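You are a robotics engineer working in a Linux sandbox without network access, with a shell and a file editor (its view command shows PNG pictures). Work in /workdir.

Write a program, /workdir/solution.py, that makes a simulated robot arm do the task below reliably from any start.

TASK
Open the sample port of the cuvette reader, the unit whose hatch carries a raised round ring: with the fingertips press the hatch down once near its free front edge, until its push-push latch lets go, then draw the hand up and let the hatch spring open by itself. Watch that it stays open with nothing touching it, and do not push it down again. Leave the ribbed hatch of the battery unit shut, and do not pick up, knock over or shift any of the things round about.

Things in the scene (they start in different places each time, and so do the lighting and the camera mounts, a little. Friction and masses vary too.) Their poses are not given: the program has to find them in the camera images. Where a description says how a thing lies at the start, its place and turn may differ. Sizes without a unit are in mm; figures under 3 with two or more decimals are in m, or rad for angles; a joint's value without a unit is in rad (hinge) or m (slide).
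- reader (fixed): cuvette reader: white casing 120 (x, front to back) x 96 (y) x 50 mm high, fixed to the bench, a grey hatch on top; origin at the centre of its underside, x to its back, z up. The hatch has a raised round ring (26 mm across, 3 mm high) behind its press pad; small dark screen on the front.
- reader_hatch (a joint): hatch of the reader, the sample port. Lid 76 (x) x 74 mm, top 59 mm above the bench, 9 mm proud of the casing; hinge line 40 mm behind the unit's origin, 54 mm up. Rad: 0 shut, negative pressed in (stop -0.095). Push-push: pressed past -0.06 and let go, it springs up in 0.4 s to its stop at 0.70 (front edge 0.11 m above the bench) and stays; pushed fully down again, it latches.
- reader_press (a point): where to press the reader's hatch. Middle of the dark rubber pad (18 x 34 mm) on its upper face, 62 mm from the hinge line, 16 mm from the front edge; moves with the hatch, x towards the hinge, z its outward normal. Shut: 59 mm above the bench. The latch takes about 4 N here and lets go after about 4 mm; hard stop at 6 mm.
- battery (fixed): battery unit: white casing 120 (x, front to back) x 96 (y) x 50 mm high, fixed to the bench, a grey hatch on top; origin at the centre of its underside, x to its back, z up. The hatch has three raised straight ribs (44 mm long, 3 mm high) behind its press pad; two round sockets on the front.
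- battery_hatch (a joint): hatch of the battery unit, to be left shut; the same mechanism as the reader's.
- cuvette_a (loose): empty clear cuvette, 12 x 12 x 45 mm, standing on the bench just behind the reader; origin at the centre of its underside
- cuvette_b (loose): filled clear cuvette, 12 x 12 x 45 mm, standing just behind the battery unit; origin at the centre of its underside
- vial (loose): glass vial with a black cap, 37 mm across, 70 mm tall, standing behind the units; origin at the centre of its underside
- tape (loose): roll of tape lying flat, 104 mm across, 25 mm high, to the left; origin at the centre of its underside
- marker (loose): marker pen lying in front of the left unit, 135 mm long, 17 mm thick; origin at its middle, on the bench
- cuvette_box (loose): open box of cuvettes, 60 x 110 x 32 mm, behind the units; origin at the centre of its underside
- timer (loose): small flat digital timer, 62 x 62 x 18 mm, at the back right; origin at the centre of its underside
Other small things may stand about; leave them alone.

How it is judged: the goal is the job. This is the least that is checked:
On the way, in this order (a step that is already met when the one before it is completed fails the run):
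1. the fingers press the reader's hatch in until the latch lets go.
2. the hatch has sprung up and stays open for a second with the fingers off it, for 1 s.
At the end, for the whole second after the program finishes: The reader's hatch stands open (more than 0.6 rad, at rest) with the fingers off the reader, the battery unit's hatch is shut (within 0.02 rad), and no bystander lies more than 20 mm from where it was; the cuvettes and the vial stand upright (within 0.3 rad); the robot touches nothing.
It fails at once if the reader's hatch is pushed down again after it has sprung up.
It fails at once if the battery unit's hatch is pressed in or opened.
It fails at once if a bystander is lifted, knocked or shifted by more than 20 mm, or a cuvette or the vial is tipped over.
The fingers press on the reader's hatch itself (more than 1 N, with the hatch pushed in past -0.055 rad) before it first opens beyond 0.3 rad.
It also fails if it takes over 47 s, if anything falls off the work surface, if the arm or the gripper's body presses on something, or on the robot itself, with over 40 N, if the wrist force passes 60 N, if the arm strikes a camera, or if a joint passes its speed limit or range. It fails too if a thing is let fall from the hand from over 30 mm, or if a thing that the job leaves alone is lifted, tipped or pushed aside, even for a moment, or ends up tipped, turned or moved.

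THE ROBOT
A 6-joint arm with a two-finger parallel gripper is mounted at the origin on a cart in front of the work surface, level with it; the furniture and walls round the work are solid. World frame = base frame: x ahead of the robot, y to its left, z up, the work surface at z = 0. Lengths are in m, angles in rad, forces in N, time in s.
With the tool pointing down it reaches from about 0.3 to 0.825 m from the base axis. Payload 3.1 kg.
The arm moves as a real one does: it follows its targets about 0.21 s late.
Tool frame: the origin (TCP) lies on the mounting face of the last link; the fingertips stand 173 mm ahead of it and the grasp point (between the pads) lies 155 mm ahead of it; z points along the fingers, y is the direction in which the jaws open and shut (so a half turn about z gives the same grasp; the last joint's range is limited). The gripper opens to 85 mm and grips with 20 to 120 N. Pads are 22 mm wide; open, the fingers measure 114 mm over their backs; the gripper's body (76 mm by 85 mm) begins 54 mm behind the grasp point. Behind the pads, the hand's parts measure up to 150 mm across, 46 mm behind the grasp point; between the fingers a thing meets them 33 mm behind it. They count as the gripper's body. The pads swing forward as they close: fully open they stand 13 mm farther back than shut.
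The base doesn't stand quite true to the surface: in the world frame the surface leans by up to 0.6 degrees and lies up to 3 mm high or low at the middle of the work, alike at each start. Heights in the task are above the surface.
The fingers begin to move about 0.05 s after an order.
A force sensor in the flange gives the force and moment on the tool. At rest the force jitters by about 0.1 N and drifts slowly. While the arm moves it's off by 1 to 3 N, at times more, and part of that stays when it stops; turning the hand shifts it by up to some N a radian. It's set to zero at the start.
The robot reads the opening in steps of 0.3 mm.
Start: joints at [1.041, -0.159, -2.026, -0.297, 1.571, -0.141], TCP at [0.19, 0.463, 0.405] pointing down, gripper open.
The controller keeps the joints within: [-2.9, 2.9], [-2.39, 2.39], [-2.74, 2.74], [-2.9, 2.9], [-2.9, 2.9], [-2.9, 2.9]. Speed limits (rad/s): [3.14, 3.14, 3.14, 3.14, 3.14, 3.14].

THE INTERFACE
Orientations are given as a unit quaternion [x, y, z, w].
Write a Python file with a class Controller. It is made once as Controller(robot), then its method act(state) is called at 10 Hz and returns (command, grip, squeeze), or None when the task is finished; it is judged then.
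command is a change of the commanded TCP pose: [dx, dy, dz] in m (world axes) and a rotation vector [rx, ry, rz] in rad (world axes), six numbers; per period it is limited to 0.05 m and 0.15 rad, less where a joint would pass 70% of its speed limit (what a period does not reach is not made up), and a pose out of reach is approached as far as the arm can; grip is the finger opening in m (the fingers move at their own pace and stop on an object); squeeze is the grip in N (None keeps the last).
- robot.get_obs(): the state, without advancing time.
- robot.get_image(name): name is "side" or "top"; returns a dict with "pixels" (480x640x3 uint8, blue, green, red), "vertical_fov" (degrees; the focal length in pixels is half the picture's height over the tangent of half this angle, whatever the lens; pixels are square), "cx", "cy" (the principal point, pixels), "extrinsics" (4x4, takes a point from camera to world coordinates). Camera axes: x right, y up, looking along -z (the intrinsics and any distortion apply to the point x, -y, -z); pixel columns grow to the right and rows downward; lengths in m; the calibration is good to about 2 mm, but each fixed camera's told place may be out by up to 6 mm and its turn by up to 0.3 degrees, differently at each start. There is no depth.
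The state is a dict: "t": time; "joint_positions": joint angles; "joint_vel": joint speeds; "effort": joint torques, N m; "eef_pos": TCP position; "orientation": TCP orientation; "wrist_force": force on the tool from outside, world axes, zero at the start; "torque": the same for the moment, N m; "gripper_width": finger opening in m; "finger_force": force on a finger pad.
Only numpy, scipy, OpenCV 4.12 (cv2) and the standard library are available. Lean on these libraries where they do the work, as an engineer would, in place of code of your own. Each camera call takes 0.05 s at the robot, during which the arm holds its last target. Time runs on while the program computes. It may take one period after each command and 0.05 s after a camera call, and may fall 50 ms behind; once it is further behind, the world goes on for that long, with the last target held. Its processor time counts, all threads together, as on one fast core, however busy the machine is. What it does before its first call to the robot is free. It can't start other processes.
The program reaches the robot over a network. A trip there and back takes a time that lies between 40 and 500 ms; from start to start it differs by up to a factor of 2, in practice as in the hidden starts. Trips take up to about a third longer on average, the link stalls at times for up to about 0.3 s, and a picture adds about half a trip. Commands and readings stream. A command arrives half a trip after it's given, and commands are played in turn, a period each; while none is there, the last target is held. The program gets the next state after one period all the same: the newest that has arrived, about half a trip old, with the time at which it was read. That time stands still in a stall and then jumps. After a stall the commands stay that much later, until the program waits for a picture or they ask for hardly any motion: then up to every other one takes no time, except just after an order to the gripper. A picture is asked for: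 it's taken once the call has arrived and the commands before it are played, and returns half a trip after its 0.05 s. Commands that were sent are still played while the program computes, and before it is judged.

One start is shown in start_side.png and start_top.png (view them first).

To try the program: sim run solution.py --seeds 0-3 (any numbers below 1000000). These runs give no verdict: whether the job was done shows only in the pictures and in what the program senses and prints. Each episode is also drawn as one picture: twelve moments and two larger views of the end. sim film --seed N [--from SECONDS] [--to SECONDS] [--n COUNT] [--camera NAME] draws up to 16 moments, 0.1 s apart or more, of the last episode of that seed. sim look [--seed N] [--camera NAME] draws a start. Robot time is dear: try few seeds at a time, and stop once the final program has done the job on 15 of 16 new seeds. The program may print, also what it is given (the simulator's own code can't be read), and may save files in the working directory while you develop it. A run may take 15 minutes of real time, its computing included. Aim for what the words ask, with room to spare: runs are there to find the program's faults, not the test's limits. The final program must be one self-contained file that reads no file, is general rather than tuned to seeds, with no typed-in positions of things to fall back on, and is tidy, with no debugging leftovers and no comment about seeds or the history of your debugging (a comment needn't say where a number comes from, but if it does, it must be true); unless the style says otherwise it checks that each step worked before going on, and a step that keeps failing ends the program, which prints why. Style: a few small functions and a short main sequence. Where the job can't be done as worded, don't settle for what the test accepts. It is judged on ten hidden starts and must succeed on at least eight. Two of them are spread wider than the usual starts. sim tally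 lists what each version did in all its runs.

View /workdir/start_side.png

View /workdir/start_top.png

```bash
cd /workdir; ls -la; sim --help; nproc; python3 -V
```

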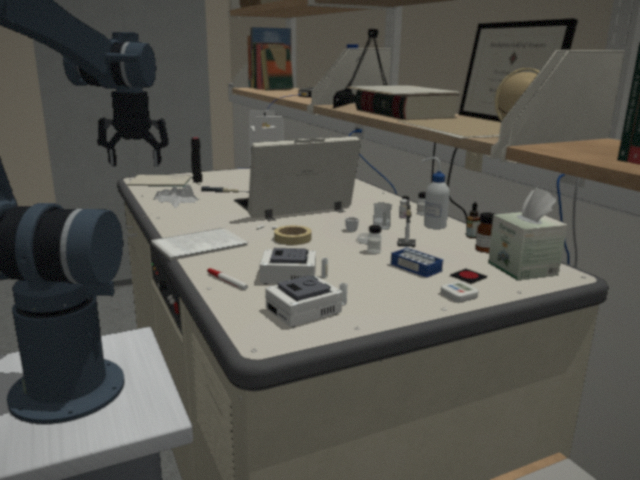

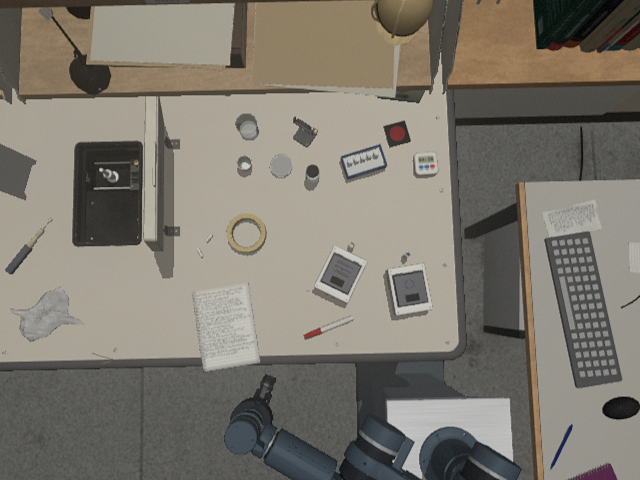

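```text
total 880
drwxr-xr-x  3 agent agent   4096 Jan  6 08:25 .
drwxr-xr-x 23 root  root    4096 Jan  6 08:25 ..
drwxr-xr-x  2 agent agent   4096 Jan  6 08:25 pics
-rw-r--r--  1 agent agent 433438 Jan  1  1970 start_side.png
-rw-r--r--  1 agent agent 451553 Jan  1  1970 start_top.png
usage: sim [-h] {run,look,film,tally} ...

positional arguments:
  {run,look,film,tally}

options:
  -h, --help            show this help message and exit
4
Python 3.13.15
```

```bash
cd /workdir; sim run --help; sim look --help; sim film --help; mkdir -p data; cat > grab.py <<'E'
import numpy as np, pickle, time, os
class Controller:
    def __init__(s, robot):
        s.r=robot
    def act(s, st):
        d={'st':st}
        for k in range(3):
            for n in ('top','side'):
                d[n+str(k)]=s.r.get_image(n)
        print(st, s.r.get_obs()['t'])
        for n in ('top0','side0'): print({k:v for k,v in d[n].items() if k!='pixels'})
        pickle.dump(d,open('/workdir/data/%d.pkl'%time.time_ns(),'wb'))
        return None
E
time sim run grab.py --seeds 0-1; ls data pics
```

```text
usage: sim run [-h] [--seeds SEEDS] [--film] program

positional arguments:
  program

options:
  -h, --help     show this help message and exit
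  --seeds SEEDS
  --film
usage: sim look [-h] [--seed SEED] [--camera CAMERA]

options:
  -h, --help       show this help message and exit
  --seed SEED
  --camera CAMERA
usage: sim film [-h] [--seed SEED] [--from START] [--to STOP] [--n N]
                [--camera CAMERA]

options:
  -h, --help       show this help message and exit
  --seed SEED
  --from START
  --to STOP
  --n N
  --camera CAMERA
seed 0: ran (2.81 s)
  peaks (forces smoothed over 0.04 s; joint_speed as a share of its limit): {'wrist_N': 0.06, 'joint_speed': 0.0}
  printed:
    {'t': 0.0, 'joint_positions': array([ 1.04213178, -0.15849574, -2.03289396, -0.28943059,  1.57287198,
           -0.14101517]), 'joint_vel': array([ 0.0014177 , -0.00187647, -0.003815  , -0.00242651, -0.00308972,
            0.00012908]), 'effort': array([-4.62108884e-02, -2.35120713e+01,  1.82298868e+01, -4.43768289e+00,
           -8.17532077e-04,  4.73051197e-03]), 'eef_pos': array([0.18810611, 0.46163313, 0.39946216]), 'orientation': array([ 0.83004705,  0.5576474 , -0.00683041,  0.00215132]), 'wrist_force': array([0., 0., 0.]), 'torque': array([-5.19305724e-05, -7.30679744e-04,  4.41995776e-04]), 'finger_force': 0.0, 'gripper_width': 0.08544900000000001} 1.4417
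    {'vertical_fov': 49.13519613974032, 'cx': 316.6589016448546, 'cy': 246.95333988416021, 'extrinsics': array([[ 0.0026663 ,  0.9942878 , -0.10669897,  0.42949328],
           [-0.99999425,  0.00287454,  0.0017979 ,  0.32920016],
           [ 0.00209434,  0.10669356,  0.99428975,  1.37118457],
           [ 0.        ,  0.        ,  0.        ,  1.        ]])}
    {'vertical_fov': 46.607842582549914, 'cx': 313.32740181651576, 'cy': 239.436594693844, 'extrinsics': array([[ 0.88553168,  0.17240813, -0.43140362, -0.01267708],
           [-0.46389106,  0.27762437, -0.84126678, -0.80384325],
           [-0.02527307,  0.94509267,  0.32582376,  0.49275174],
           [ 0.        ,  0.        ,  0.        ,  1.        ]])}
seed 1: ran (2.86 s)
  peaks (forces smoothed over 0.04 s; joint_speed as a share of its limit): {'wrist_N': 0.06, 'joint_speed': 0.0}
  printed:
    {'t': 0.0, 'joint_positions': array([ 1.0421387 , -0.1584894 , -2.03290361, -0.28943747,  1.57287394,
           -0.14099687]), 'joint_vel': array([-0.00100023, -0.000172  , -0.0032993 , -0.00111681,  0.00363862,
            0.00317995]), 'effort': array([-4.36636096e-02, -2.35274747e+01,  1.82357006e+01, -4.43593844e+00,
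            1.21628334e-02,  1.09706482e-02]), 'eef_pos': array([0.18810274, 0.46163436, 0.39945518]), 'orientation': array([ 0.8300502 ,  0.55764264, -0.0068349 ,  0.00215251]), 'wrist_force': array([0., 0., 0.]), 'torque': array([0.00846899, 0.00564567, 0.00319121]), 'finger_force': 0.0, 'gripper_width': 0.08544900000000001} 1.4917
    {'vertical_fov': 49.13519613974032, 'cx': 316.6589016448546, 'cy': 246.95333988416021, 'extrinsics': array([[-0.01923336,  0.99643129, -0.08218741,  0.4292535 ],
           [-0.99980116, -0.01873508,  0.00682972,  0.31850838],
           [ 0.00526556,  0.08230243,  0.99659349,  1.36670447],
           [ 0.        ,  0.        ,  0.        ,  1.        ]])}
    {'vertical_fov': 46.607842582549914, 'cx': 313.32740181651576, 'cy': 239.436594693844, 'extrinsics': array([[ 0.89083525,  0.1733351 , -0.4199613 ,  0.00498801],
           [-0.45414071,  0.31330172, -0.83402533, -0.79884553],
           [-0.01299126,  0.93370069,  0.35781874,  0.51589001],
           [ 0.        ,  0.        ,  0.        ,  1.        ]])}
2 run
data:
1799223985310552673.pkl
1799223985318350152.pkl

pics:

real	0m10.362s
user	0m0.032s
sys	0m0.004s
```

```bash
cd /workdir; cat > v.py <<'E'
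import pickle,glob,cv2,numpy as np
rows=[]
def proj(im,P):
    T=np.linalg.inv(im['extrinsics']);p=T[:3,:3]@P+T[:3,3];f=240/np.tan(np.radians(im['vertical_fov'])/2)
    return im['cx']+f*p[0]/-p[2], im['cy']+f*p[1]/p[2]
for f in sorted(glob.glob('data/*.pkl')):
    d=pickle.load(open(f,'rb'));r=[]
    for n in('top','side'):
        u,v=map(int,proj(d[n+'0'],np.array([.47,0.05,.05])))
        r.append(cv2.resize(d[n+'0']['pixels'][v-55:v+55,u-90:u+90],None,fx=5,fy=5,interpolation=cv2.INTER_CUBIC))
        print(np.std(d[n+'0']['pixels'].astype(float)-d[n+'1']['pixels']))
    rows.append(np.hstack(r))
cv2.imwrite('v.png',np.vstack(rows))
E
python3 v.py; sim look --seed 2; sim tally; ls pics
```

View /workdir/v.png

```text
2.1062077321756663
2.1781617130187074
2.0506461455981513
2.257430700844009
picture: /workdir/pics/look_1.png
version 1, grab.py: 2 runs, on seeds 0-1; peak wrist force 0 N, highest fall 0 mm, largest shift of a thing to be left alone 0 mm
The program as it stands hasn't run.
look_1.png
```

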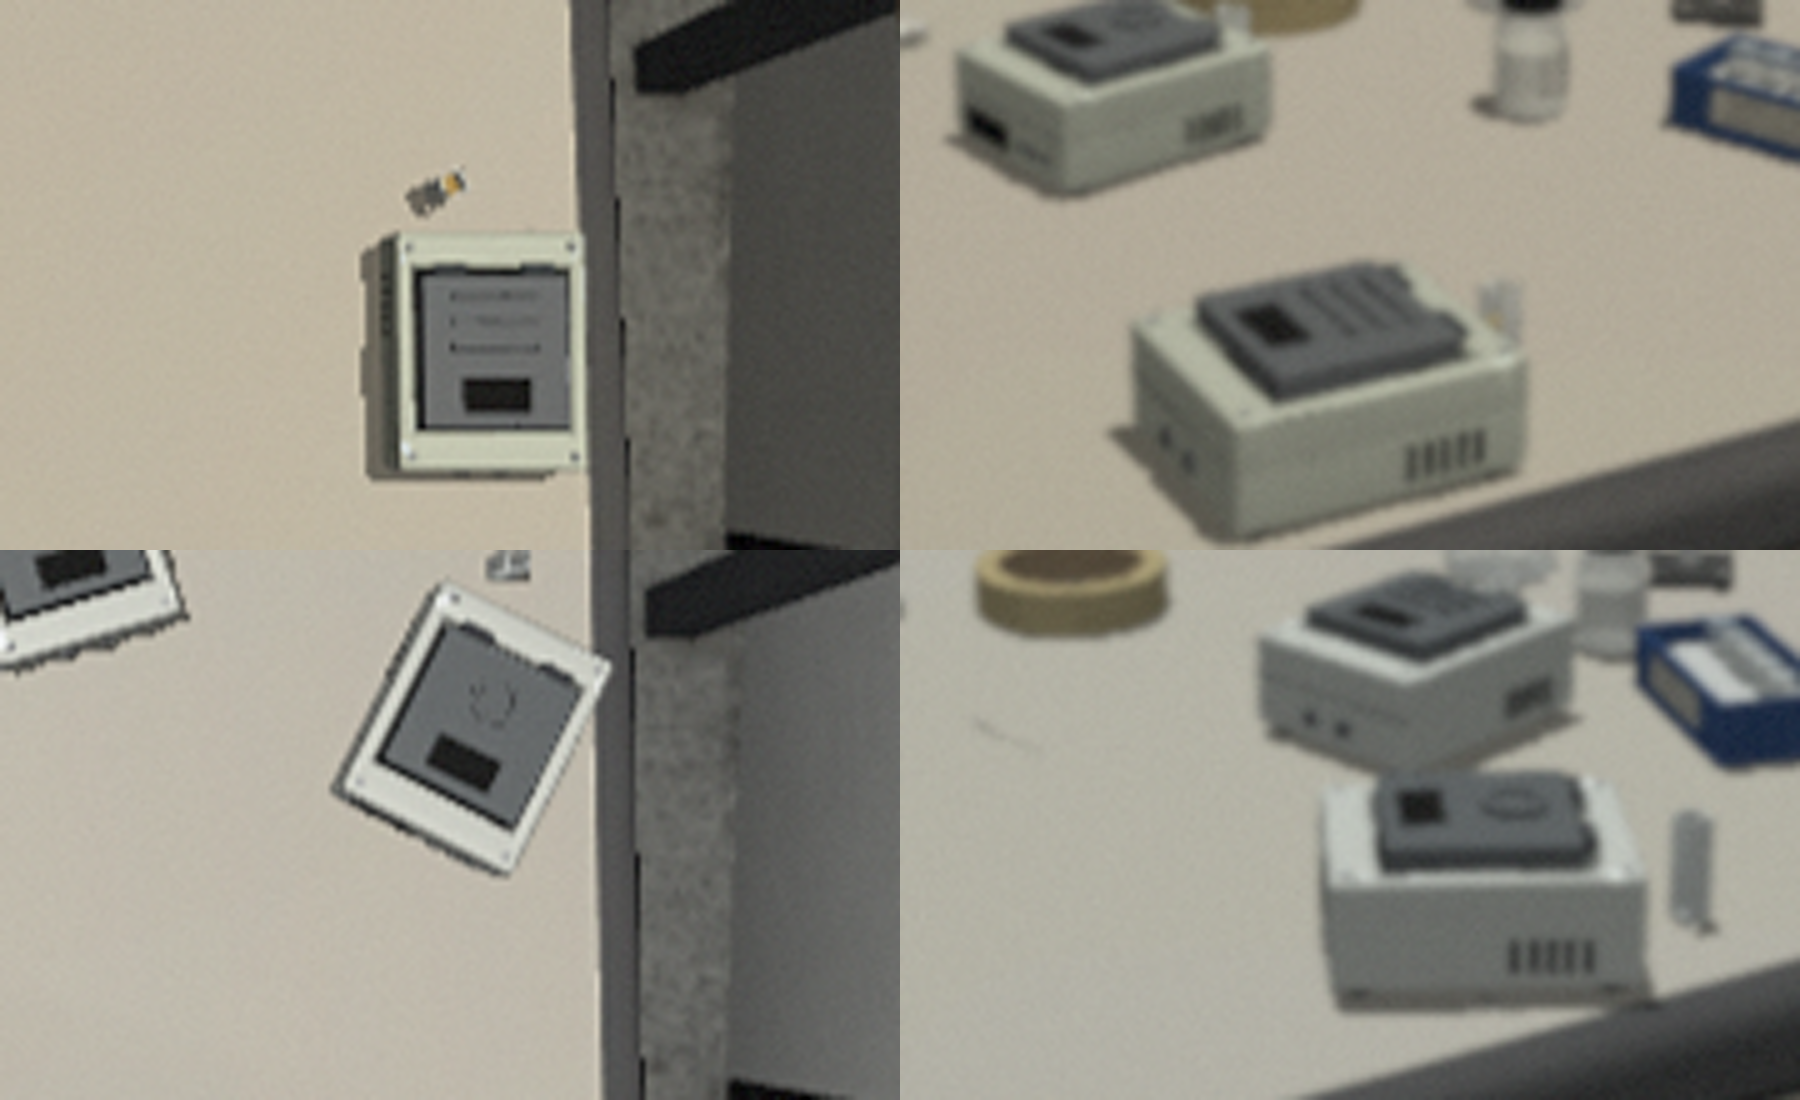

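```bash
cd /workdir; sed -i '/print/d' grab.py; sim run grab.py --seeds 2-13 | grep -c ran; cat > common.py <<'E'
import pickle,glob,cv2,numpy as np
def load(): return [pickle.load(open(f,'rb')) for f in sorted(glob.glob('/workdir/data/*.pkl'))]
def proj(im,P):
    T=np.linalg.inv(im['extrinsics']);p=P@T[:3,:3].T+T[:3,3];f=240/np.tan(np.radians(im['vertical_fov'])/2)
    return np.stack([im['cx']+f*p[...,0]/-p[...,2], im['cy']+f*p[...,1]/p[...,2]],-1)
E
cat > v.py <<'E'
from common import *
t=[]
for d in load():
    im=d['top0']
    x,y=np.meshgrid(np.arange(.75,.3,-.001),np.arange(.4,-.1,-.001),indexing='ij')
    uv=proj(im,np.stack([x,y,0*x+.059],-1)).astype('f4')
    t.append(cv2.remap(im['pixels'],uv,None,cv2.INTER_CUBIC))
while len(t)%4:t.append(t[0]*0)
cv2.imwrite('v.png',np.vstack([np.hstack(t[i:i+4]) for i in range(0,len(t),4)]))
E
python3 v.py
```

View /workdir/v.png

```text
12
```

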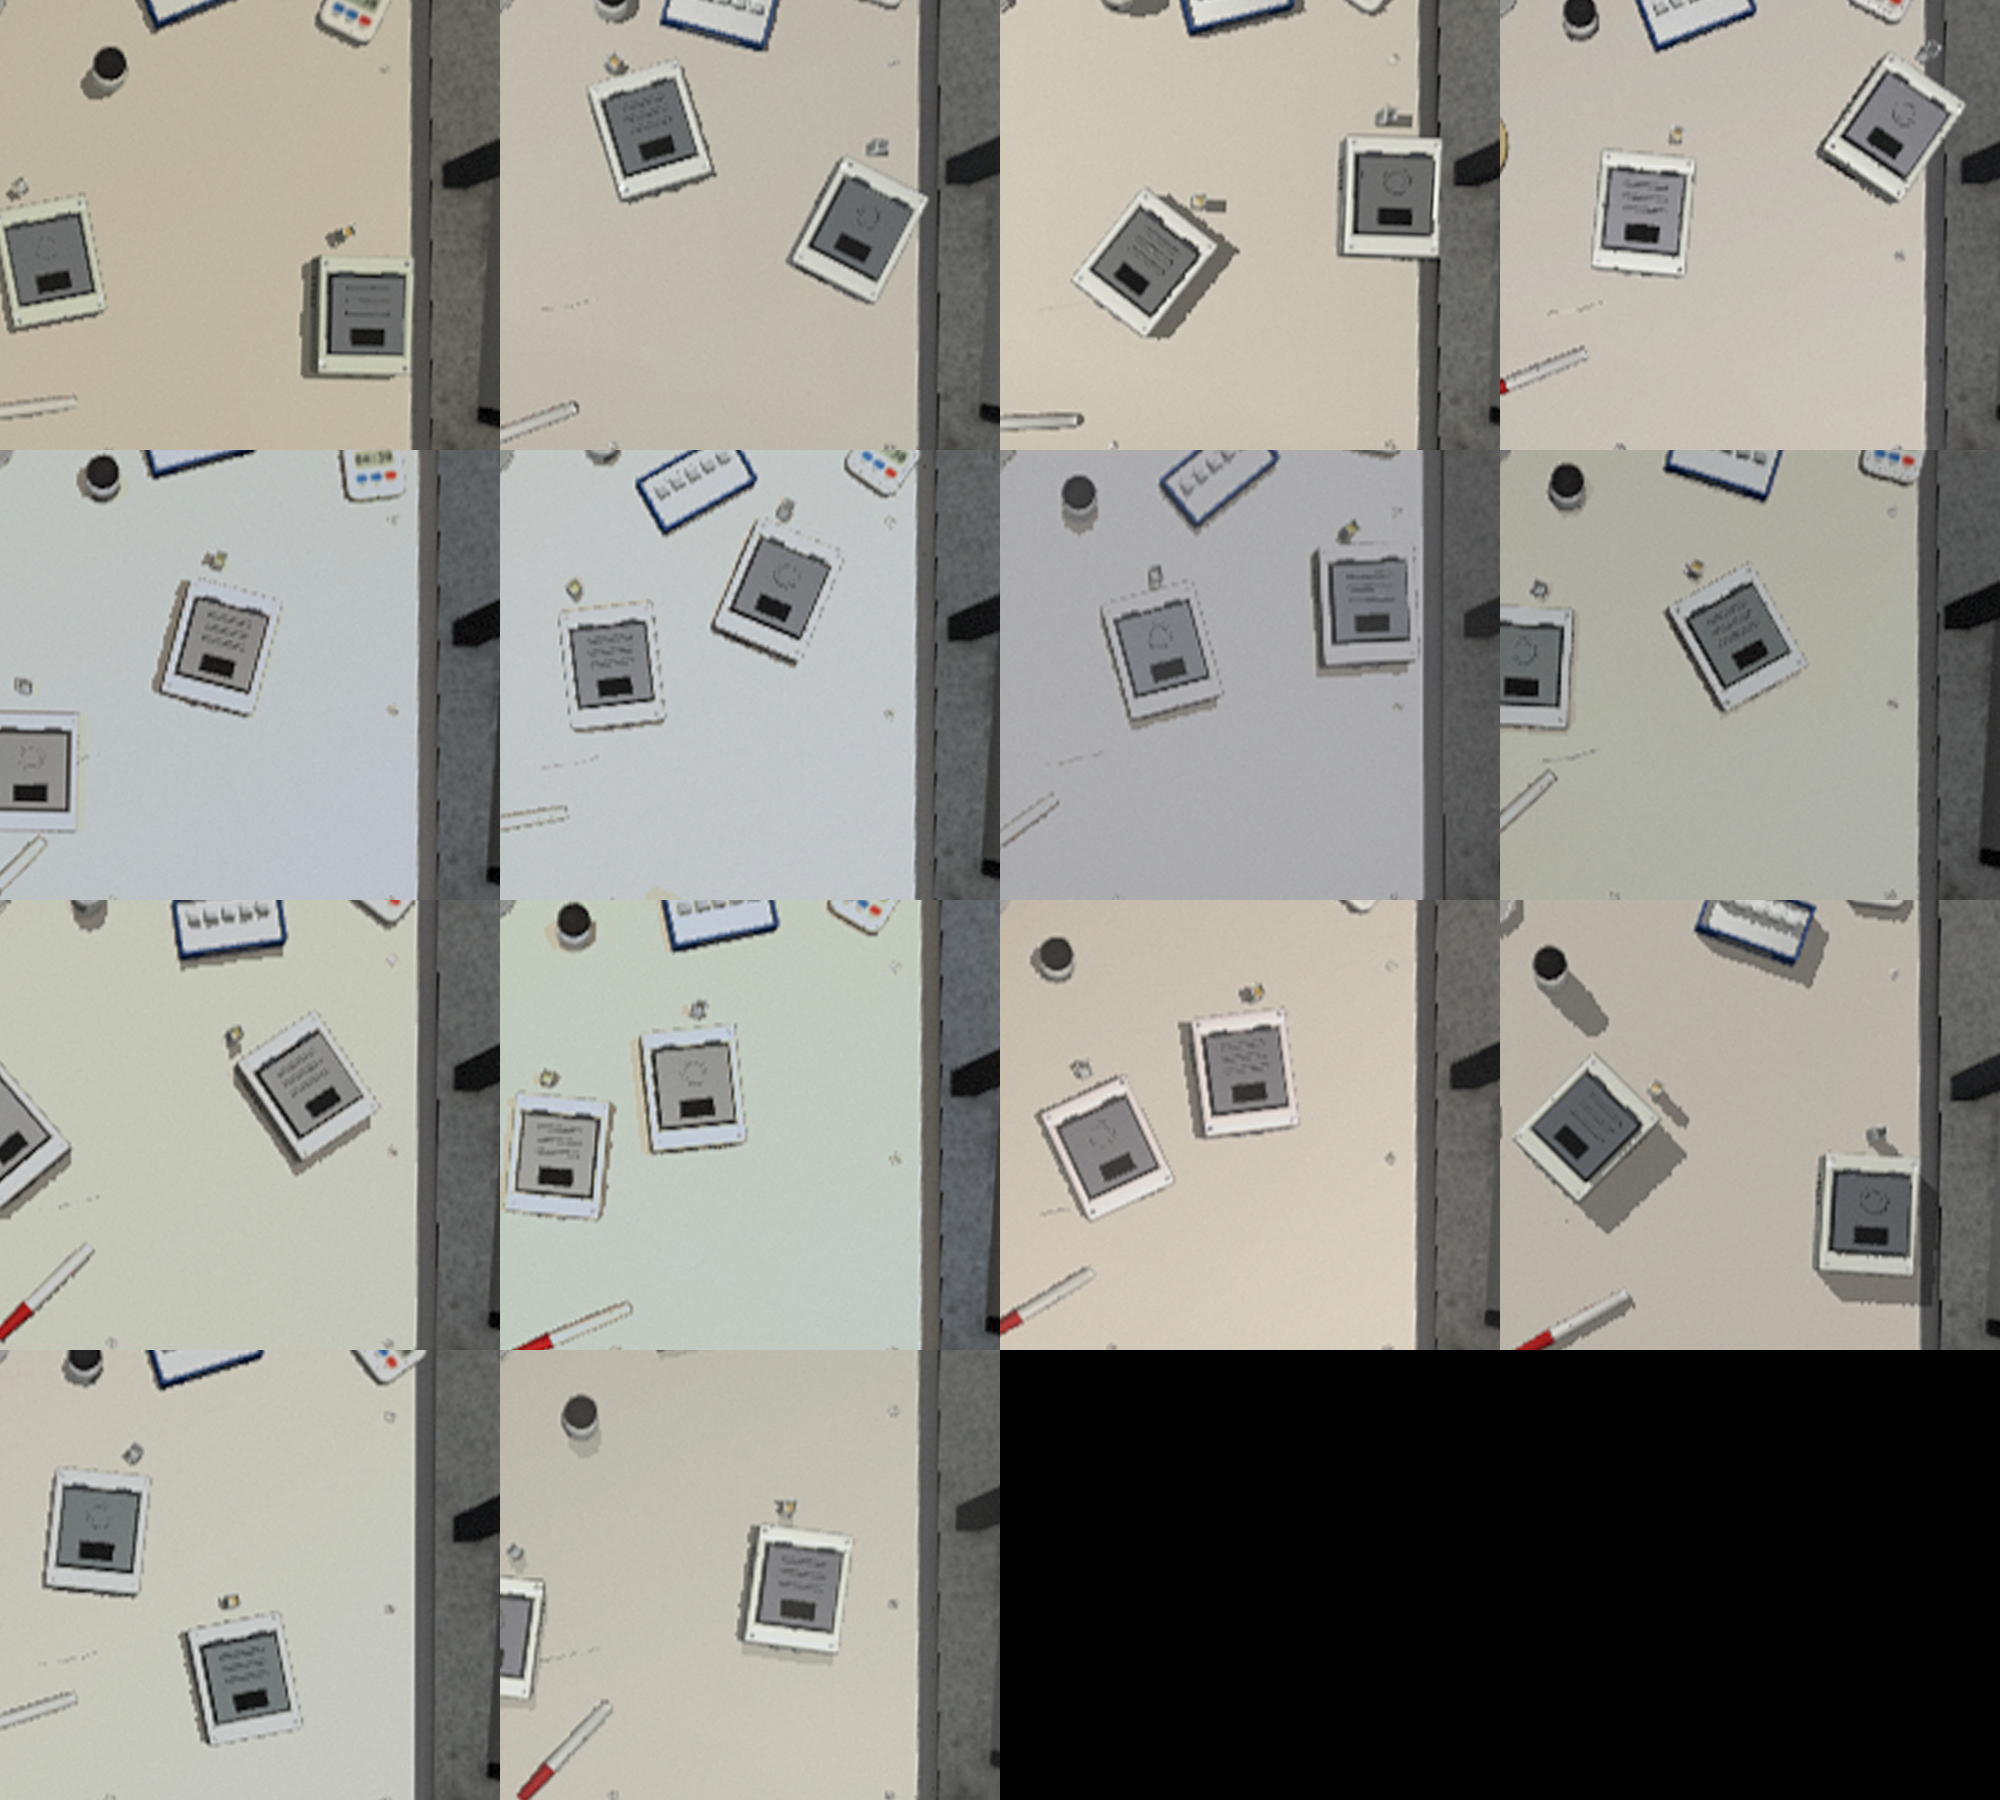

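```bash
cd /workdir; cat > p.py <<'E'
from common import *
import time
from scipy.optimize import minimize
def gray(d,n): return np.mean([cv2.cvtColor(d[n+str(k)]['pixels'],cv2.COLOR_BGR2GRAY) for k in range(3)],0).astype('f4')
def box(x,y,cx,hx,hy,soft=.003): return np.clip(.5-np.maximum(abs(x-cx)-hx,abs(y)-hy)/soft,0,1)
def model(x,y): # origin at pad
    return 1-.8*box(x,y,.023,.041,.040)+.3*box(x,y,.022,.038,.037)-.4*box(x,y,0,.009,.017)
def samp(im,g,pose,x,y,z=.059):
    c,s=np.cos(pose[2]),np.sin(pose[2])
    P=np.stack([pose[0]+c*x-s*y,pose[1]+s*x+c*y,z+0*x],-1)
    return cv2.remap(g,proj(im,P).astype('f4'),None,cv2.INTER_CUBIC)
def find(im,g):
    X,Y=np.meshgrid(np.arange(.2,.92,.003),np.arange(-.35,.8,.003),indexing='ij')
    plan=samp(im,g,(0,0,0),X,Y)
    k=np.arange(-24,25)*.003;u,v=np.meshgrid(k,k,indexing='ij')
    yaws=np.radians(np.arange(-180,180,6));S=[]
    for a in yaws:
        x=np.cos(a)*u+np.sin(a)*v+.022;y=-np.sin(a)*u+np.cos(a)*v
        m=box(x,y,.022,.056,.046)>.5
        T=model(x,y);T=(T-T[m].mean())*m;T/=np.linalg.norm(T);m=m.astype('f4')
        f=lambda a,b:cv2.filter2D(a,-1,b.astype('f4'))
        var=f(plan**2,m)-f(plan,m)**2/m.sum()
        S.append(f(plan,T)/np.sqrt(np.maximum(var,m.sum()*25)))
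    S=np.array(S);B=S.max(0);out=[]
    for _ in range(3):
        i=np.unravel_index(B.argmax(),B.shape);a=yaws[S[:,i[0],i[1]].argmax()]
        out.append((B[i],np.array([X[i]-.022*np.cos(a),Y[i]-.022*np.sin(a),a])))
        B[np.hypot(X-X[i],Y-Y[i])<.08]=-1
    return out
def refine(im,g,p,lim=(-.022,.05,.044)):
    x,y=np.meshgrid(np.arange(lim[0],lim[1],.001),np.arange(-lim[2],lim[2]+1e-6,.001),indexing='ij');T=model(x,y).ravel()
    sc=np.array([.002,.002,.05])
    r=minimize(lambda q:-np.corrcoef(samp(im,g,p+q*sc,x,y).ravel(),T)[0,1],np.zeros(3),method='Nelder-Mead',options=dict(initial_simplex=np.vstack([np.zeros(3),np.eye(3)]),xatol=.05,fatol=1e-3))
    return p+r.x*sc,-r.fun
if __name__=='__main__':
  tiles=[];poses=[]
  for d in load():
    g=gray(d,'top');t=time.time();o=find(d['top0'],g);print([round(float(s),2) for s,_ in o],round(time.time()-t,2),end=' ')
    row=[];poses.append([])
    for s,p in o[:2]:
        p,c=refine(d['top0'],g,p);print(p.round(3),round(c,2),end=' ');poses[-1].append(p)
        x,y=np.meshgrid(np.arange(.085,-.045,-.0006),np.arange(.06,-.06,-.0006),indexing='ij')
        for n in('top','side'):
            a=samp(d[n+'0'],gray(d,n),p,x,y);a=cv2.cvtColor(np.clip(a*1.3,0,255).astype('u1'),cv2.COLOR_GRAY2BGR);cv2.circle(a,(100,142),2,(0,0,255),-1);row.append(a)
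    print();tiles.append(np.hstack(row))
  pickle.dump(poses,open('poses.pk','wb'))
  cv2.imwrite('v.png',np.vstack([np.hstack(tiles[i:i+2]) for i in range(0,len(tiles),2)]))
E
python3 p.py
```

View /workdir/v.png

```text
[0.9, 0.9, 0.61] 1.04 [0.468 0.346 0.189] 0.95 [ 0.413  0.034 -0.01 ] 0.91 
[0.91, 0.9, 0.59] 1.03 [0.601 0.244 0.299] 0.93 [ 0.502  0.05  -0.474] 0.92 
[0.93, 0.93, 0.61] 1.02 [ 0.533  0.007 -0.023] 0.95 [ 0.47   0.269 -0.667] 0.96 
[0.9, 0.85, 0.73] 0.96 [ 0.516  0.259 -0.097] 0.9 [ 0.606  0.018 -0.6  ] 0.86 
[0.84, 0.81, 0.6] 0.97 [ 0.533  0.184 -0.262] 0.87 [ 0.407  0.37  -0.024] 0.88 
[0.9, 0.89, 0.69] 0.96 [0.513 0.286 0.114] 0.9 [ 0.591  0.129 -0.399] 0.88 
[0.86, 0.86, 0.63] 0.98 [0.576 0.03  0.058] 0.87 [0.529 0.232 0.267] 0.9 
[0.89, 0.86, 0.61] 0.99 [0.545 0.151 0.511] 0.92 [ 0.513  0.379 -0.054] 0.93 
[0.87, 0.84, 0.71] 0.98 [0.547 0.079 0.594] 0.86 [0.501 0.389 0.708] 0.86 
[0.84, 0.81, 0.61] 0.97 [ 0.472  0.345 -0.097] 0.84 [0.541 0.204 0.104] 0.84 
[0.94, 0.92, 0.59] 0.99 [0.482 0.283 0.436] 0.95 [0.557 0.152 0.129] 0.92 
[0.9, 0.89, 0.66] 0.93 [ 0.414  0.031 -0.052] 0.94 [ 0.507  0.329 -0.781] 0.92 
[0.93, 0.89, 0.59] 0.97 [0.4   0.15  0.197] 0.93 [ 0.548  0.304 -0.097] 0.93 
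[0.92, 0.91, 0.63] 1.0 [ 0.49   0.104 -0.133] 0.93 [ 0.444  0.414 -0.131] 0.96
```

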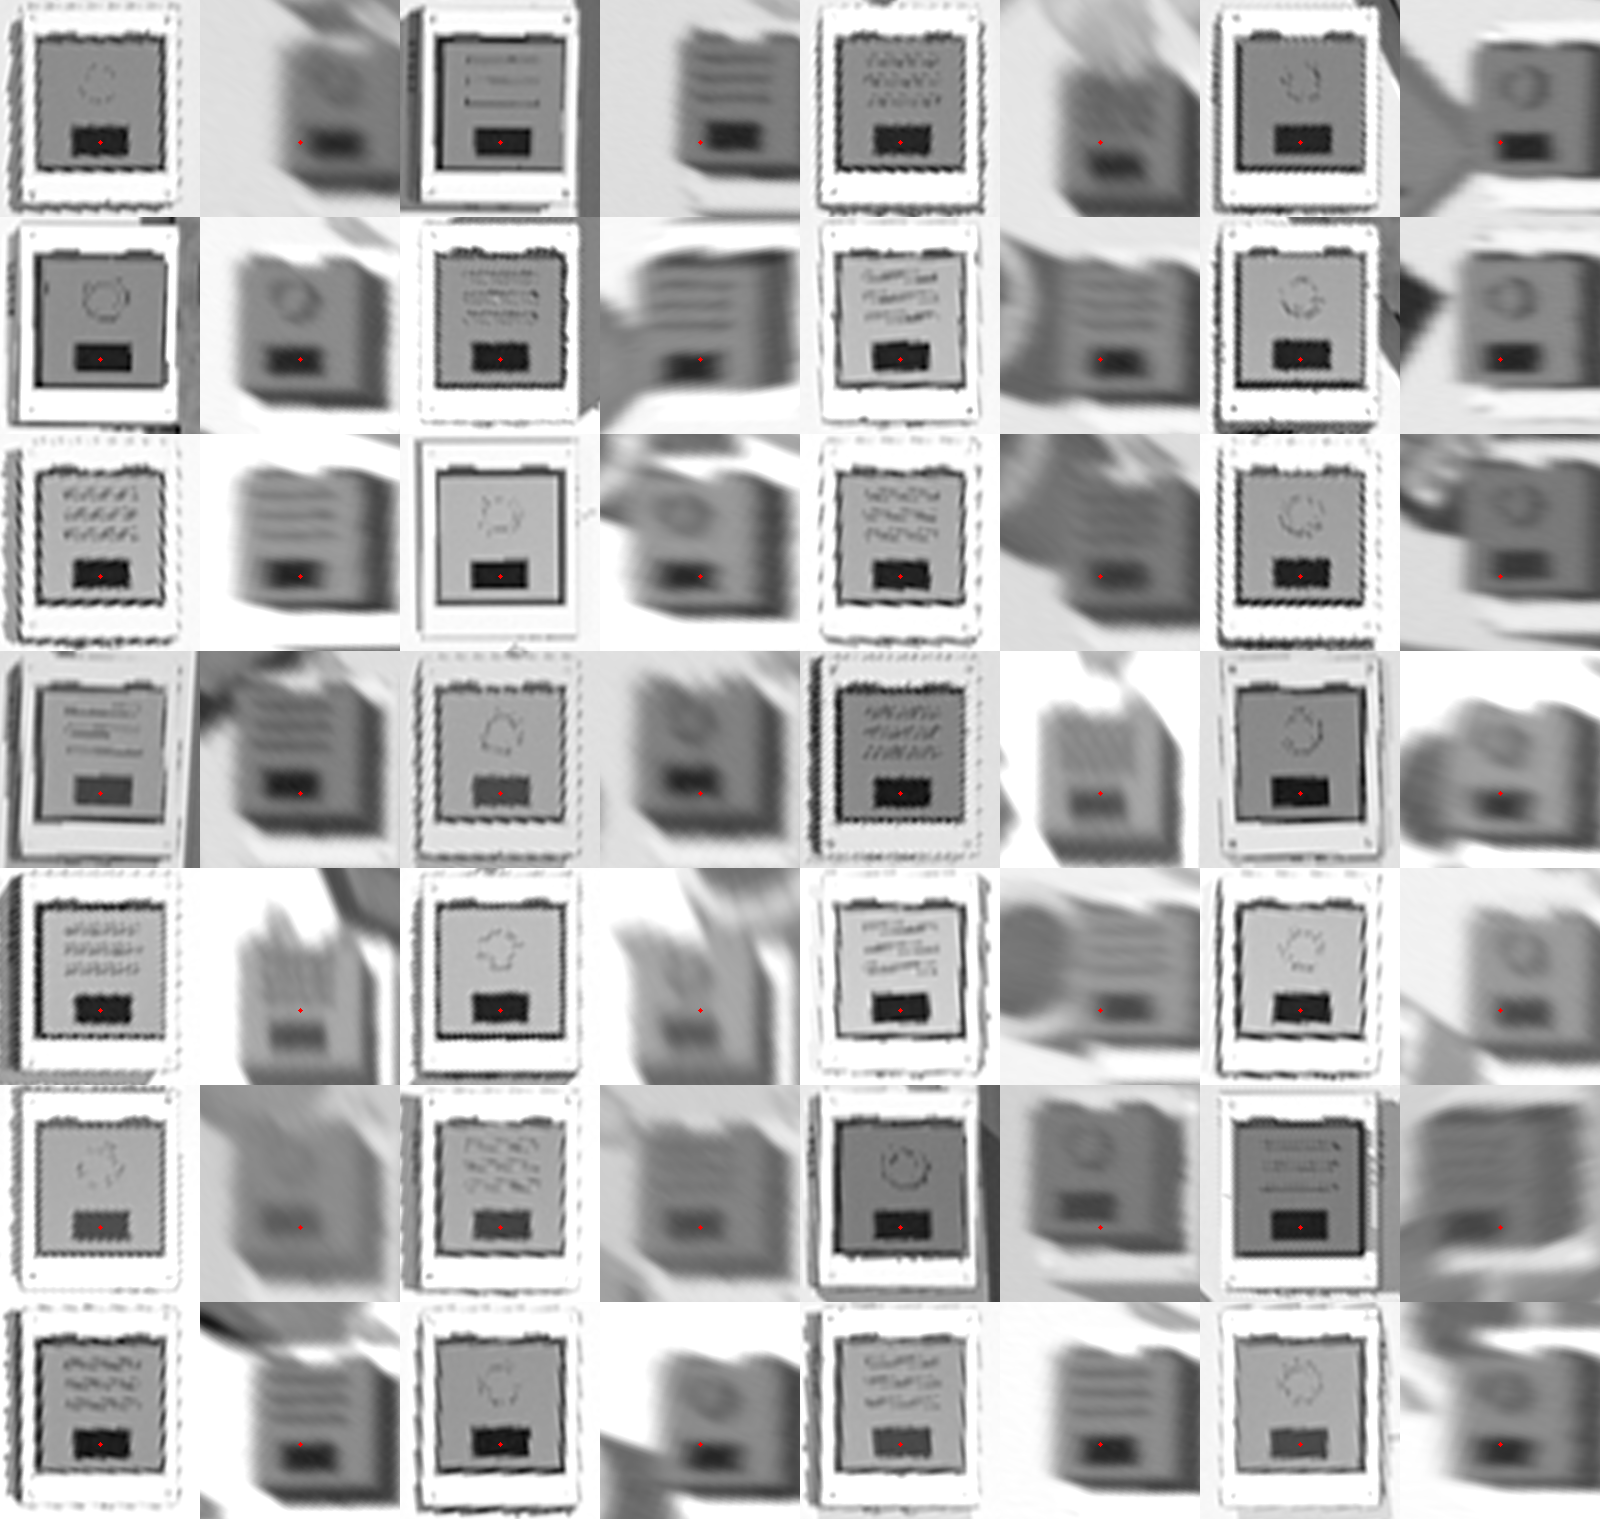

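```bash
cd /workdir; cat > solution.py <<'E'
"""Open the cuvette reader's push-push hatch: find it, press it once, draw back and watch."""
from collections import namedtuple

import cv2
import numpy as np
from scipy.optimize import minimize
from scipy.spatial.transform import Rotation

PERIOD = 0.1
FINGER_LENGTH = 0.173       # TCP to the shut fingertips
UP = np.array([0.0, 0.0, 1.0])

# Hatch frame: origin under the middle of the press pad, x towards the hinge.
HATCH_TOP = 0.059
LID_MIDDLE = 0.022
RING_MIDDLE, RING_RADIUS = 0.036, 0.012
RIB_PITCH, RIB_HALF_LENGTH = 0.0125, 0.022

MIN_MATCH = 0.7             # correlation of a shut hatch with its drawing
HOVER = 0.015               # fingertips above the pad before the press
PRESS_SPEED = 0.004
STOP_FORCE = 9.0            # well above the latch's 4 N: the hatch is on its hard stop
ATTEMPTS = 3

Picture = namedtuple("Picture", "grey camera")


class StepFailed(Exception):
    """A step did not work; the message says why."""


# ---------------------------------------------------------------- seeing

def take_picture(robot, name, frames=1):
    """A grey picture, averaged over some frames against the sensor's noise."""
    shots = [robot.get_image(name) for _ in range(frames)]
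    grey = np.mean([cv2.cvtColor(s["pixels"], cv2.COLOR_BGR2GRAY) for s in shots], axis=0)
    return Picture(grey.astype(np.float32), shots[0])


def sample(picture, pose, x, y, z=HATCH_TOP):
    """The brightness seen at points given in the frame pose = (x, y, yaw) on the bench."""
    c, s = np.cos(pose[2]), np.sin(pose[2])
    world = np.stack([pose[0] + c * x - s * y, pose[1] + s * x + c * y, z + 0 * x], axis=-1)
    camera = picture.camera
    mount = np.asarray(camera["extrinsics"])
    p = (world - mount[:3, 3]) @ mount[:3, :3]
    focal = picture.grey.shape[0] / 2 / np.tan(np.radians(camera["vertical_fov"]) / 2)
    pixels = focal * p[..., :2] / p[..., 2:] * [-1, 1] + [camera["cx"], camera["cy"]]
    return cv2.remap(picture.grey, pixels.astype(np.float32), None, cv2.INTER_CUBIC)


def grid(x_range, y_range, step):
    return np.meshgrid(*(np.arange(lo, hi + step / 2, step) for lo, hi in (x_range, y_range)),
                       indexing="ij")


def rectangle(x, y, middle, half_x, half_y):
    """1 inside a rectangle on the x axis and 0 outside, with edges about a pixel wide."""
    return np.clip(0.5 - np.maximum(abs(x - middle) - half_x, abs(y) - half_y) / 0.003, 0, 1)


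def draw_hatch(x, y):
    """A shut hatch from above: white casing, dark gap, grey lid, dark pad."""
    return (1 - 0.8 * rectangle(x, y, LID_MIDDLE, 0.041, 0.040)
            + 0.3 * rectangle(x, y, LID_MIDDLE, 0.038, 0.037)
            - 0.4 * rectangle(x, y, 0, 0.009, 0.017))


def correlation(a, b):
    return np.corrcoef(a.ravel(), b.ravel())[0, 1]


def search_hatches(picture, count):
    """Rough poses of the places within the arm's reach that look most like a hatch."""
    step = 0.004
    world_x, world_y = grid((0.2, 0.9), (-0.8, 0.8), step)
    plan = sample(picture, (0, 0, 0), world_x, world_y)
    plan += np.float32((np.indices(plan.shape).sum(axis=0) % 2) * 0.5)
    u, v = grid((-0.044, 0.044), (-0.044, 0.044), step)
    yaws = np.radians(np.arange(-180, 180, 6))
    scores = []
    for yaw in yaws:
        c, s = np.cos(yaw), np.sin(yaw)
        template = draw_hatch(c * u + s * v + LID_MIDDLE, c * v - s * u).astype(np.float32)
        scores.append(cv2.matchTemplate(plan, template, cv2.TM_CCOEFF_NORMED))
    best, best_yaw = np.max(scores, axis=0), yaws[np.argmax(scores, axis=0)]
    inner = (slice(len(u) // 2, -(len(u) // 2)),) * 2
    world_x, world_y = world_x[inner], world_y[inner]
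    poses = []
    for _ in range(count):
        at = np.unravel_index(best.argmax(), best.shape)
        x, y, yaw = world_x[at], world_y[at], best_yaw[at]
        poses.append(np.array([x - LID_MIDDLE * np.cos(yaw), y - LID_MIDDLE * np.sin(yaw), yaw]))
        best[np.hypot(world_x - x, world_y - y) < 0.08] = -1
    return poses


def shut_match(picture, pose):
    """How well the picture fits a shut hatch at this pose."""
    x, y = grid((-0.022, 0.050), (-0.044, 0.044), 0.001)
    return correlation(sample(picture, pose, x, y), draw_hatch(x, y))


def refine(picture, pose):
    scale = np.array([0.002, 0.002, 0.05])
    fit = minimize(lambda q: -shut_match(picture, pose + q * scale), np.zeros(3),
                   method="Nelder-Mead",
                   options={"initial_simplex": np.eye(4, 3, -1), "xatol": 0.05, "fatol": 1e-3})
    return pose + fit.x * scale


def ring_score(picture, pose):
    """Positive if the relief behind the pad is a ring, negative if it is three ribs."""
    x, y = grid((0.016, 0.054), (-0.027, 0.027), 0.001)
    patch = sample(picture, pose, x, y)
    relief = cv2.GaussianBlur(abs(patch - np.median(patch)), None, 1.5)
    off_ring = np.hypot(x - RING_MIDDLE, y) - RING_RADIUS
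    off_ribs = np.min([np.hypot(x - RING_MIDDLE - k * RIB_PITCH,
                                np.maximum(abs(y) - RIB_HALF_LENGTH, 0)) for k in (-1, 0, 1)], axis=0)
    ring, ribs = (correlation(relief, np.exp(-(off / 0.004) ** 2)) for off in (off_ring, off_ribs))
    return ring - ribs


def find_reader(robot):
    """The pose of the ringed hatch, once the other one has been seen to be ribbed."""
    for _ in range(ATTEMPTS):
        picture = take_picture(robot, "top", frames=3)
        poses = [refine(picture, pose) for pose in search_hatches(picture, 4)]
        poses = sorted(poses, key=lambda pose: shut_match(picture, pose))[-2:]
        battery, reader = sorted(poses, key=lambda pose: ring_score(picture, pose))
        if shut_match(picture, poses[0]) < MIN_MATCH:
            reason = "two shut hatches were not found"
        elif not ring_score(picture, battery) < 0 < ring_score(picture, reader):
            reason = "the ring could not be told from the ribs"
        else:
            return reader
    raise StepFailed(reason)


# ---------------------------------------------------------------- moving

class Arm:
    """Motions of the shut hand, as generators that yield one command per period."""

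    def __init__(self):
        self.state = None

    @property
    def attitude(self):
        return Rotation.from_quat(self.state["orientation"])

    @property
    def tip(self):
        return self.state["eef_pos"] + self.attitude.apply(FINGER_LENGTH * UP)

    def hold(self, seconds):
        for _ in range(round(seconds / PERIOD)):
            yield np.zeros(6)

    def shift(self, offset, turn=(0, 0, 0), speed=0.25):
        """A straight move that starts and ends gently; speed is its mean."""
        seconds = max(np.linalg.norm(offset) / speed, np.linalg.norm(turn) / 0.7, 0.3)
        phase = np.linspace(0, np.pi, int(np.ceil(seconds / PERIOD)) + 1)
        for share in -np.diff(np.cos(phase)) / 2:
            yield share * np.r_[offset, turn]

    def settle(self):
        yield from self.hold(0.8)
        for _ in range(30):
            if np.max(np.abs(self.state["joint_vel"])) < 0.015:
                return
            yield np.zeros(6)
        raise StepFailed("the arm did not come to rest")

    def move_to(self, tip, attitude, tolerance, speed=0.25):
        for _ in range(ATTEMPTS):
            offset = tip - attitude.apply(FINGER_LENGTH * UP) - self.state["eef_pos"]
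            yield from self.shift(offset, (attitude * self.attitude.inv()).as_rotvec(), speed)
            yield from self.settle()
            if np.linalg.norm(tip - self.tip) < tolerance:
                return
        raise StepFailed(f"the fingertips did not reach {np.round(tip, 3)}")


def press(arm):
    rest = arm.state["wrist_force"][2]
    while arm.state["wrist_force"][2] - rest < STOP_FORCE:
        if arm.tip[2] < HATCH_TOP - 0.014:
            raise StepFailed("no hard stop")
        yield np.r_[-PRESS_SPEED * PERIOD * UP, 0, 0, 0]
    yield from arm.hold(1.0)


def open_reader(robot, arm):
    start, start_attitude = arm.tip, arm.attitude
    reader = find_reader(robot)
    print(reader)
    pad = np.r_[reader[:2], HATCH_TOP]
    down = Rotation.from_euler("xz", [np.pi, reader[2]])
    yield from arm.move_to(pad + 0.12 * UP, down, 0.01)
    yield from arm.move_to(pad + HOVER * UP, down, 0.002, speed=0.1)
    take_picture(robot, "side")
    yield from press(arm)
    take_picture(robot, "side")
    yield from arm.shift(0.13 * UP)
    yield from arm.settle()
    yield from arm.move_to(start, start_attitude, 0.02)
    take_picture(robot, "side")
    take_picture(robot, "top")


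class Controller:
    def __init__(self, robot):
        self.arm = Arm()
        self.commands = open_reader(robot, self.arm)

    def act(self, state):
        self.arm.state = state
        try:
            return next(self.commands), 0.0, 40.0
        except StopIteration:
            return None
        except StepFailed as failure:
            print(f"Gave up: {failure}.")
            return None
E
cat > wrap.txt <<'E'

import pickle, time
_C=Controller
class _R:
    def __init__(s,r,log): s.r=r; s.log=log
    def get_image(s,n):
        im=s.r.get_image(n); s.log['im'].append((n,len(s.log['st']),im)); return im
    def get_obs(s): return s.r.get_obs()
class Controller(_C):
    def __init__(s,r):
        s.log={'im':[],'st':[],'cmd':[]}; _C.__init__(s,_R(r,s.log))
    def act(s,st):
        s.log['st'].append(st); o=_C.act(s,st); s.log['cmd'].append(None if o is None else o[0])
        if o is None: pickle.dump(s.log,open('/workdir/logs/%d.pkl'%time.time_ns(),'wb'))
        return o
E
mkdir -p logs
cat > t.py <<'E'
from common import *
import solution as S,time
class R:
    def __init__(s,d): s.d=d;s.k=0
    def get_image(s,n): s.k+=1; return s.d[n+str(s.k%3)]
for d in load():
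    pic=S.take_picture(R(d),'top',3);t=time.process_time()
    ps=[S.refine(pic,p) for p in S.search_hatches(pic,4)]
    print([(round(float(S.shut_match(pic,p)),2),round(float(S.ring_score(pic,p)),2)) for p in ps],round(time.process_time()-t,2),S.find_reader(R(d)).round(3))
E
python3 t.py
```

```text
[(0.91, -0.72), (0.96, 0.52), (0.41, -0.22), (0.41, -0.34)] 0.21 [0.469 0.347 0.191]
[(0.94, -0.34), (0.94, 0.5), (0.67, -0.03), (0.49, 0.3)] 0.16 [ 0.503  0.049 -0.474]
[(0.95, 0.43), (0.97, -0.21), (0.65, 0.06), (0.45, -0.25)] 0.15 [ 0.534  0.007 -0.025]
[(0.91, -0.34), (0.89, 0.63), (0.7, -0.26), (0.67, -0.24)] 0.15 [ 0.607  0.017 -0.6  ]
[(0.89, -0.41), (0.89, 0.65), (0.35, 0.04), (0.41, -0.05)] 0.18 [ 0.407  0.37  -0.022]
[(0.9, 0.7), (0.91, -0.41), (0.59, -0.13), (0.51, 0.2)] 0.16 [ 0.592  0.128 -0.398]
[(0.88, -0.41), (0.91, 0.63), (0.46, -0.11), (0.56, -0.23)] 0.17 [0.53  0.233 0.265]
[(0.94, 0.69), (0.91, -0.38), (0.45, -0.31), (0.53, -0.18)] 0.18 [ 0.513  0.379 -0.054]
[(0.89, 0.69), (0.87, -0.27), (0.55, -0.31), (0.43, -0.2)] 0.18 [0.502 0.39  0.708]
[(0.86, -0.14), (0.86, 0.55), (0.37, -0.19), (0.46, -0.03)] 0.19 [0.542 0.204 0.103]
[(0.96, 0.54), (0.93, -0.3), (0.43, -0.1), (0.41, -0.31)] 0.17 [0.483 0.283 0.437]
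[(0.93, -0.59), (0.95, 0.35), (0.44, -0.27), (0.41, -0.26)] 0.15 [ 0.414  0.031 -0.053]
[(0.94, 0.56), (0.92, -0.31), (0.45, -0.18), (0.43, 0.05)] 0.16 [ 0.549  0.304 -0.099]
[(0.94, -0.43), (0.96, 0.67), (0.44, -0.18), (0.52, -0.07)] 0.16 [ 0.445  0.414 -0.132]
```

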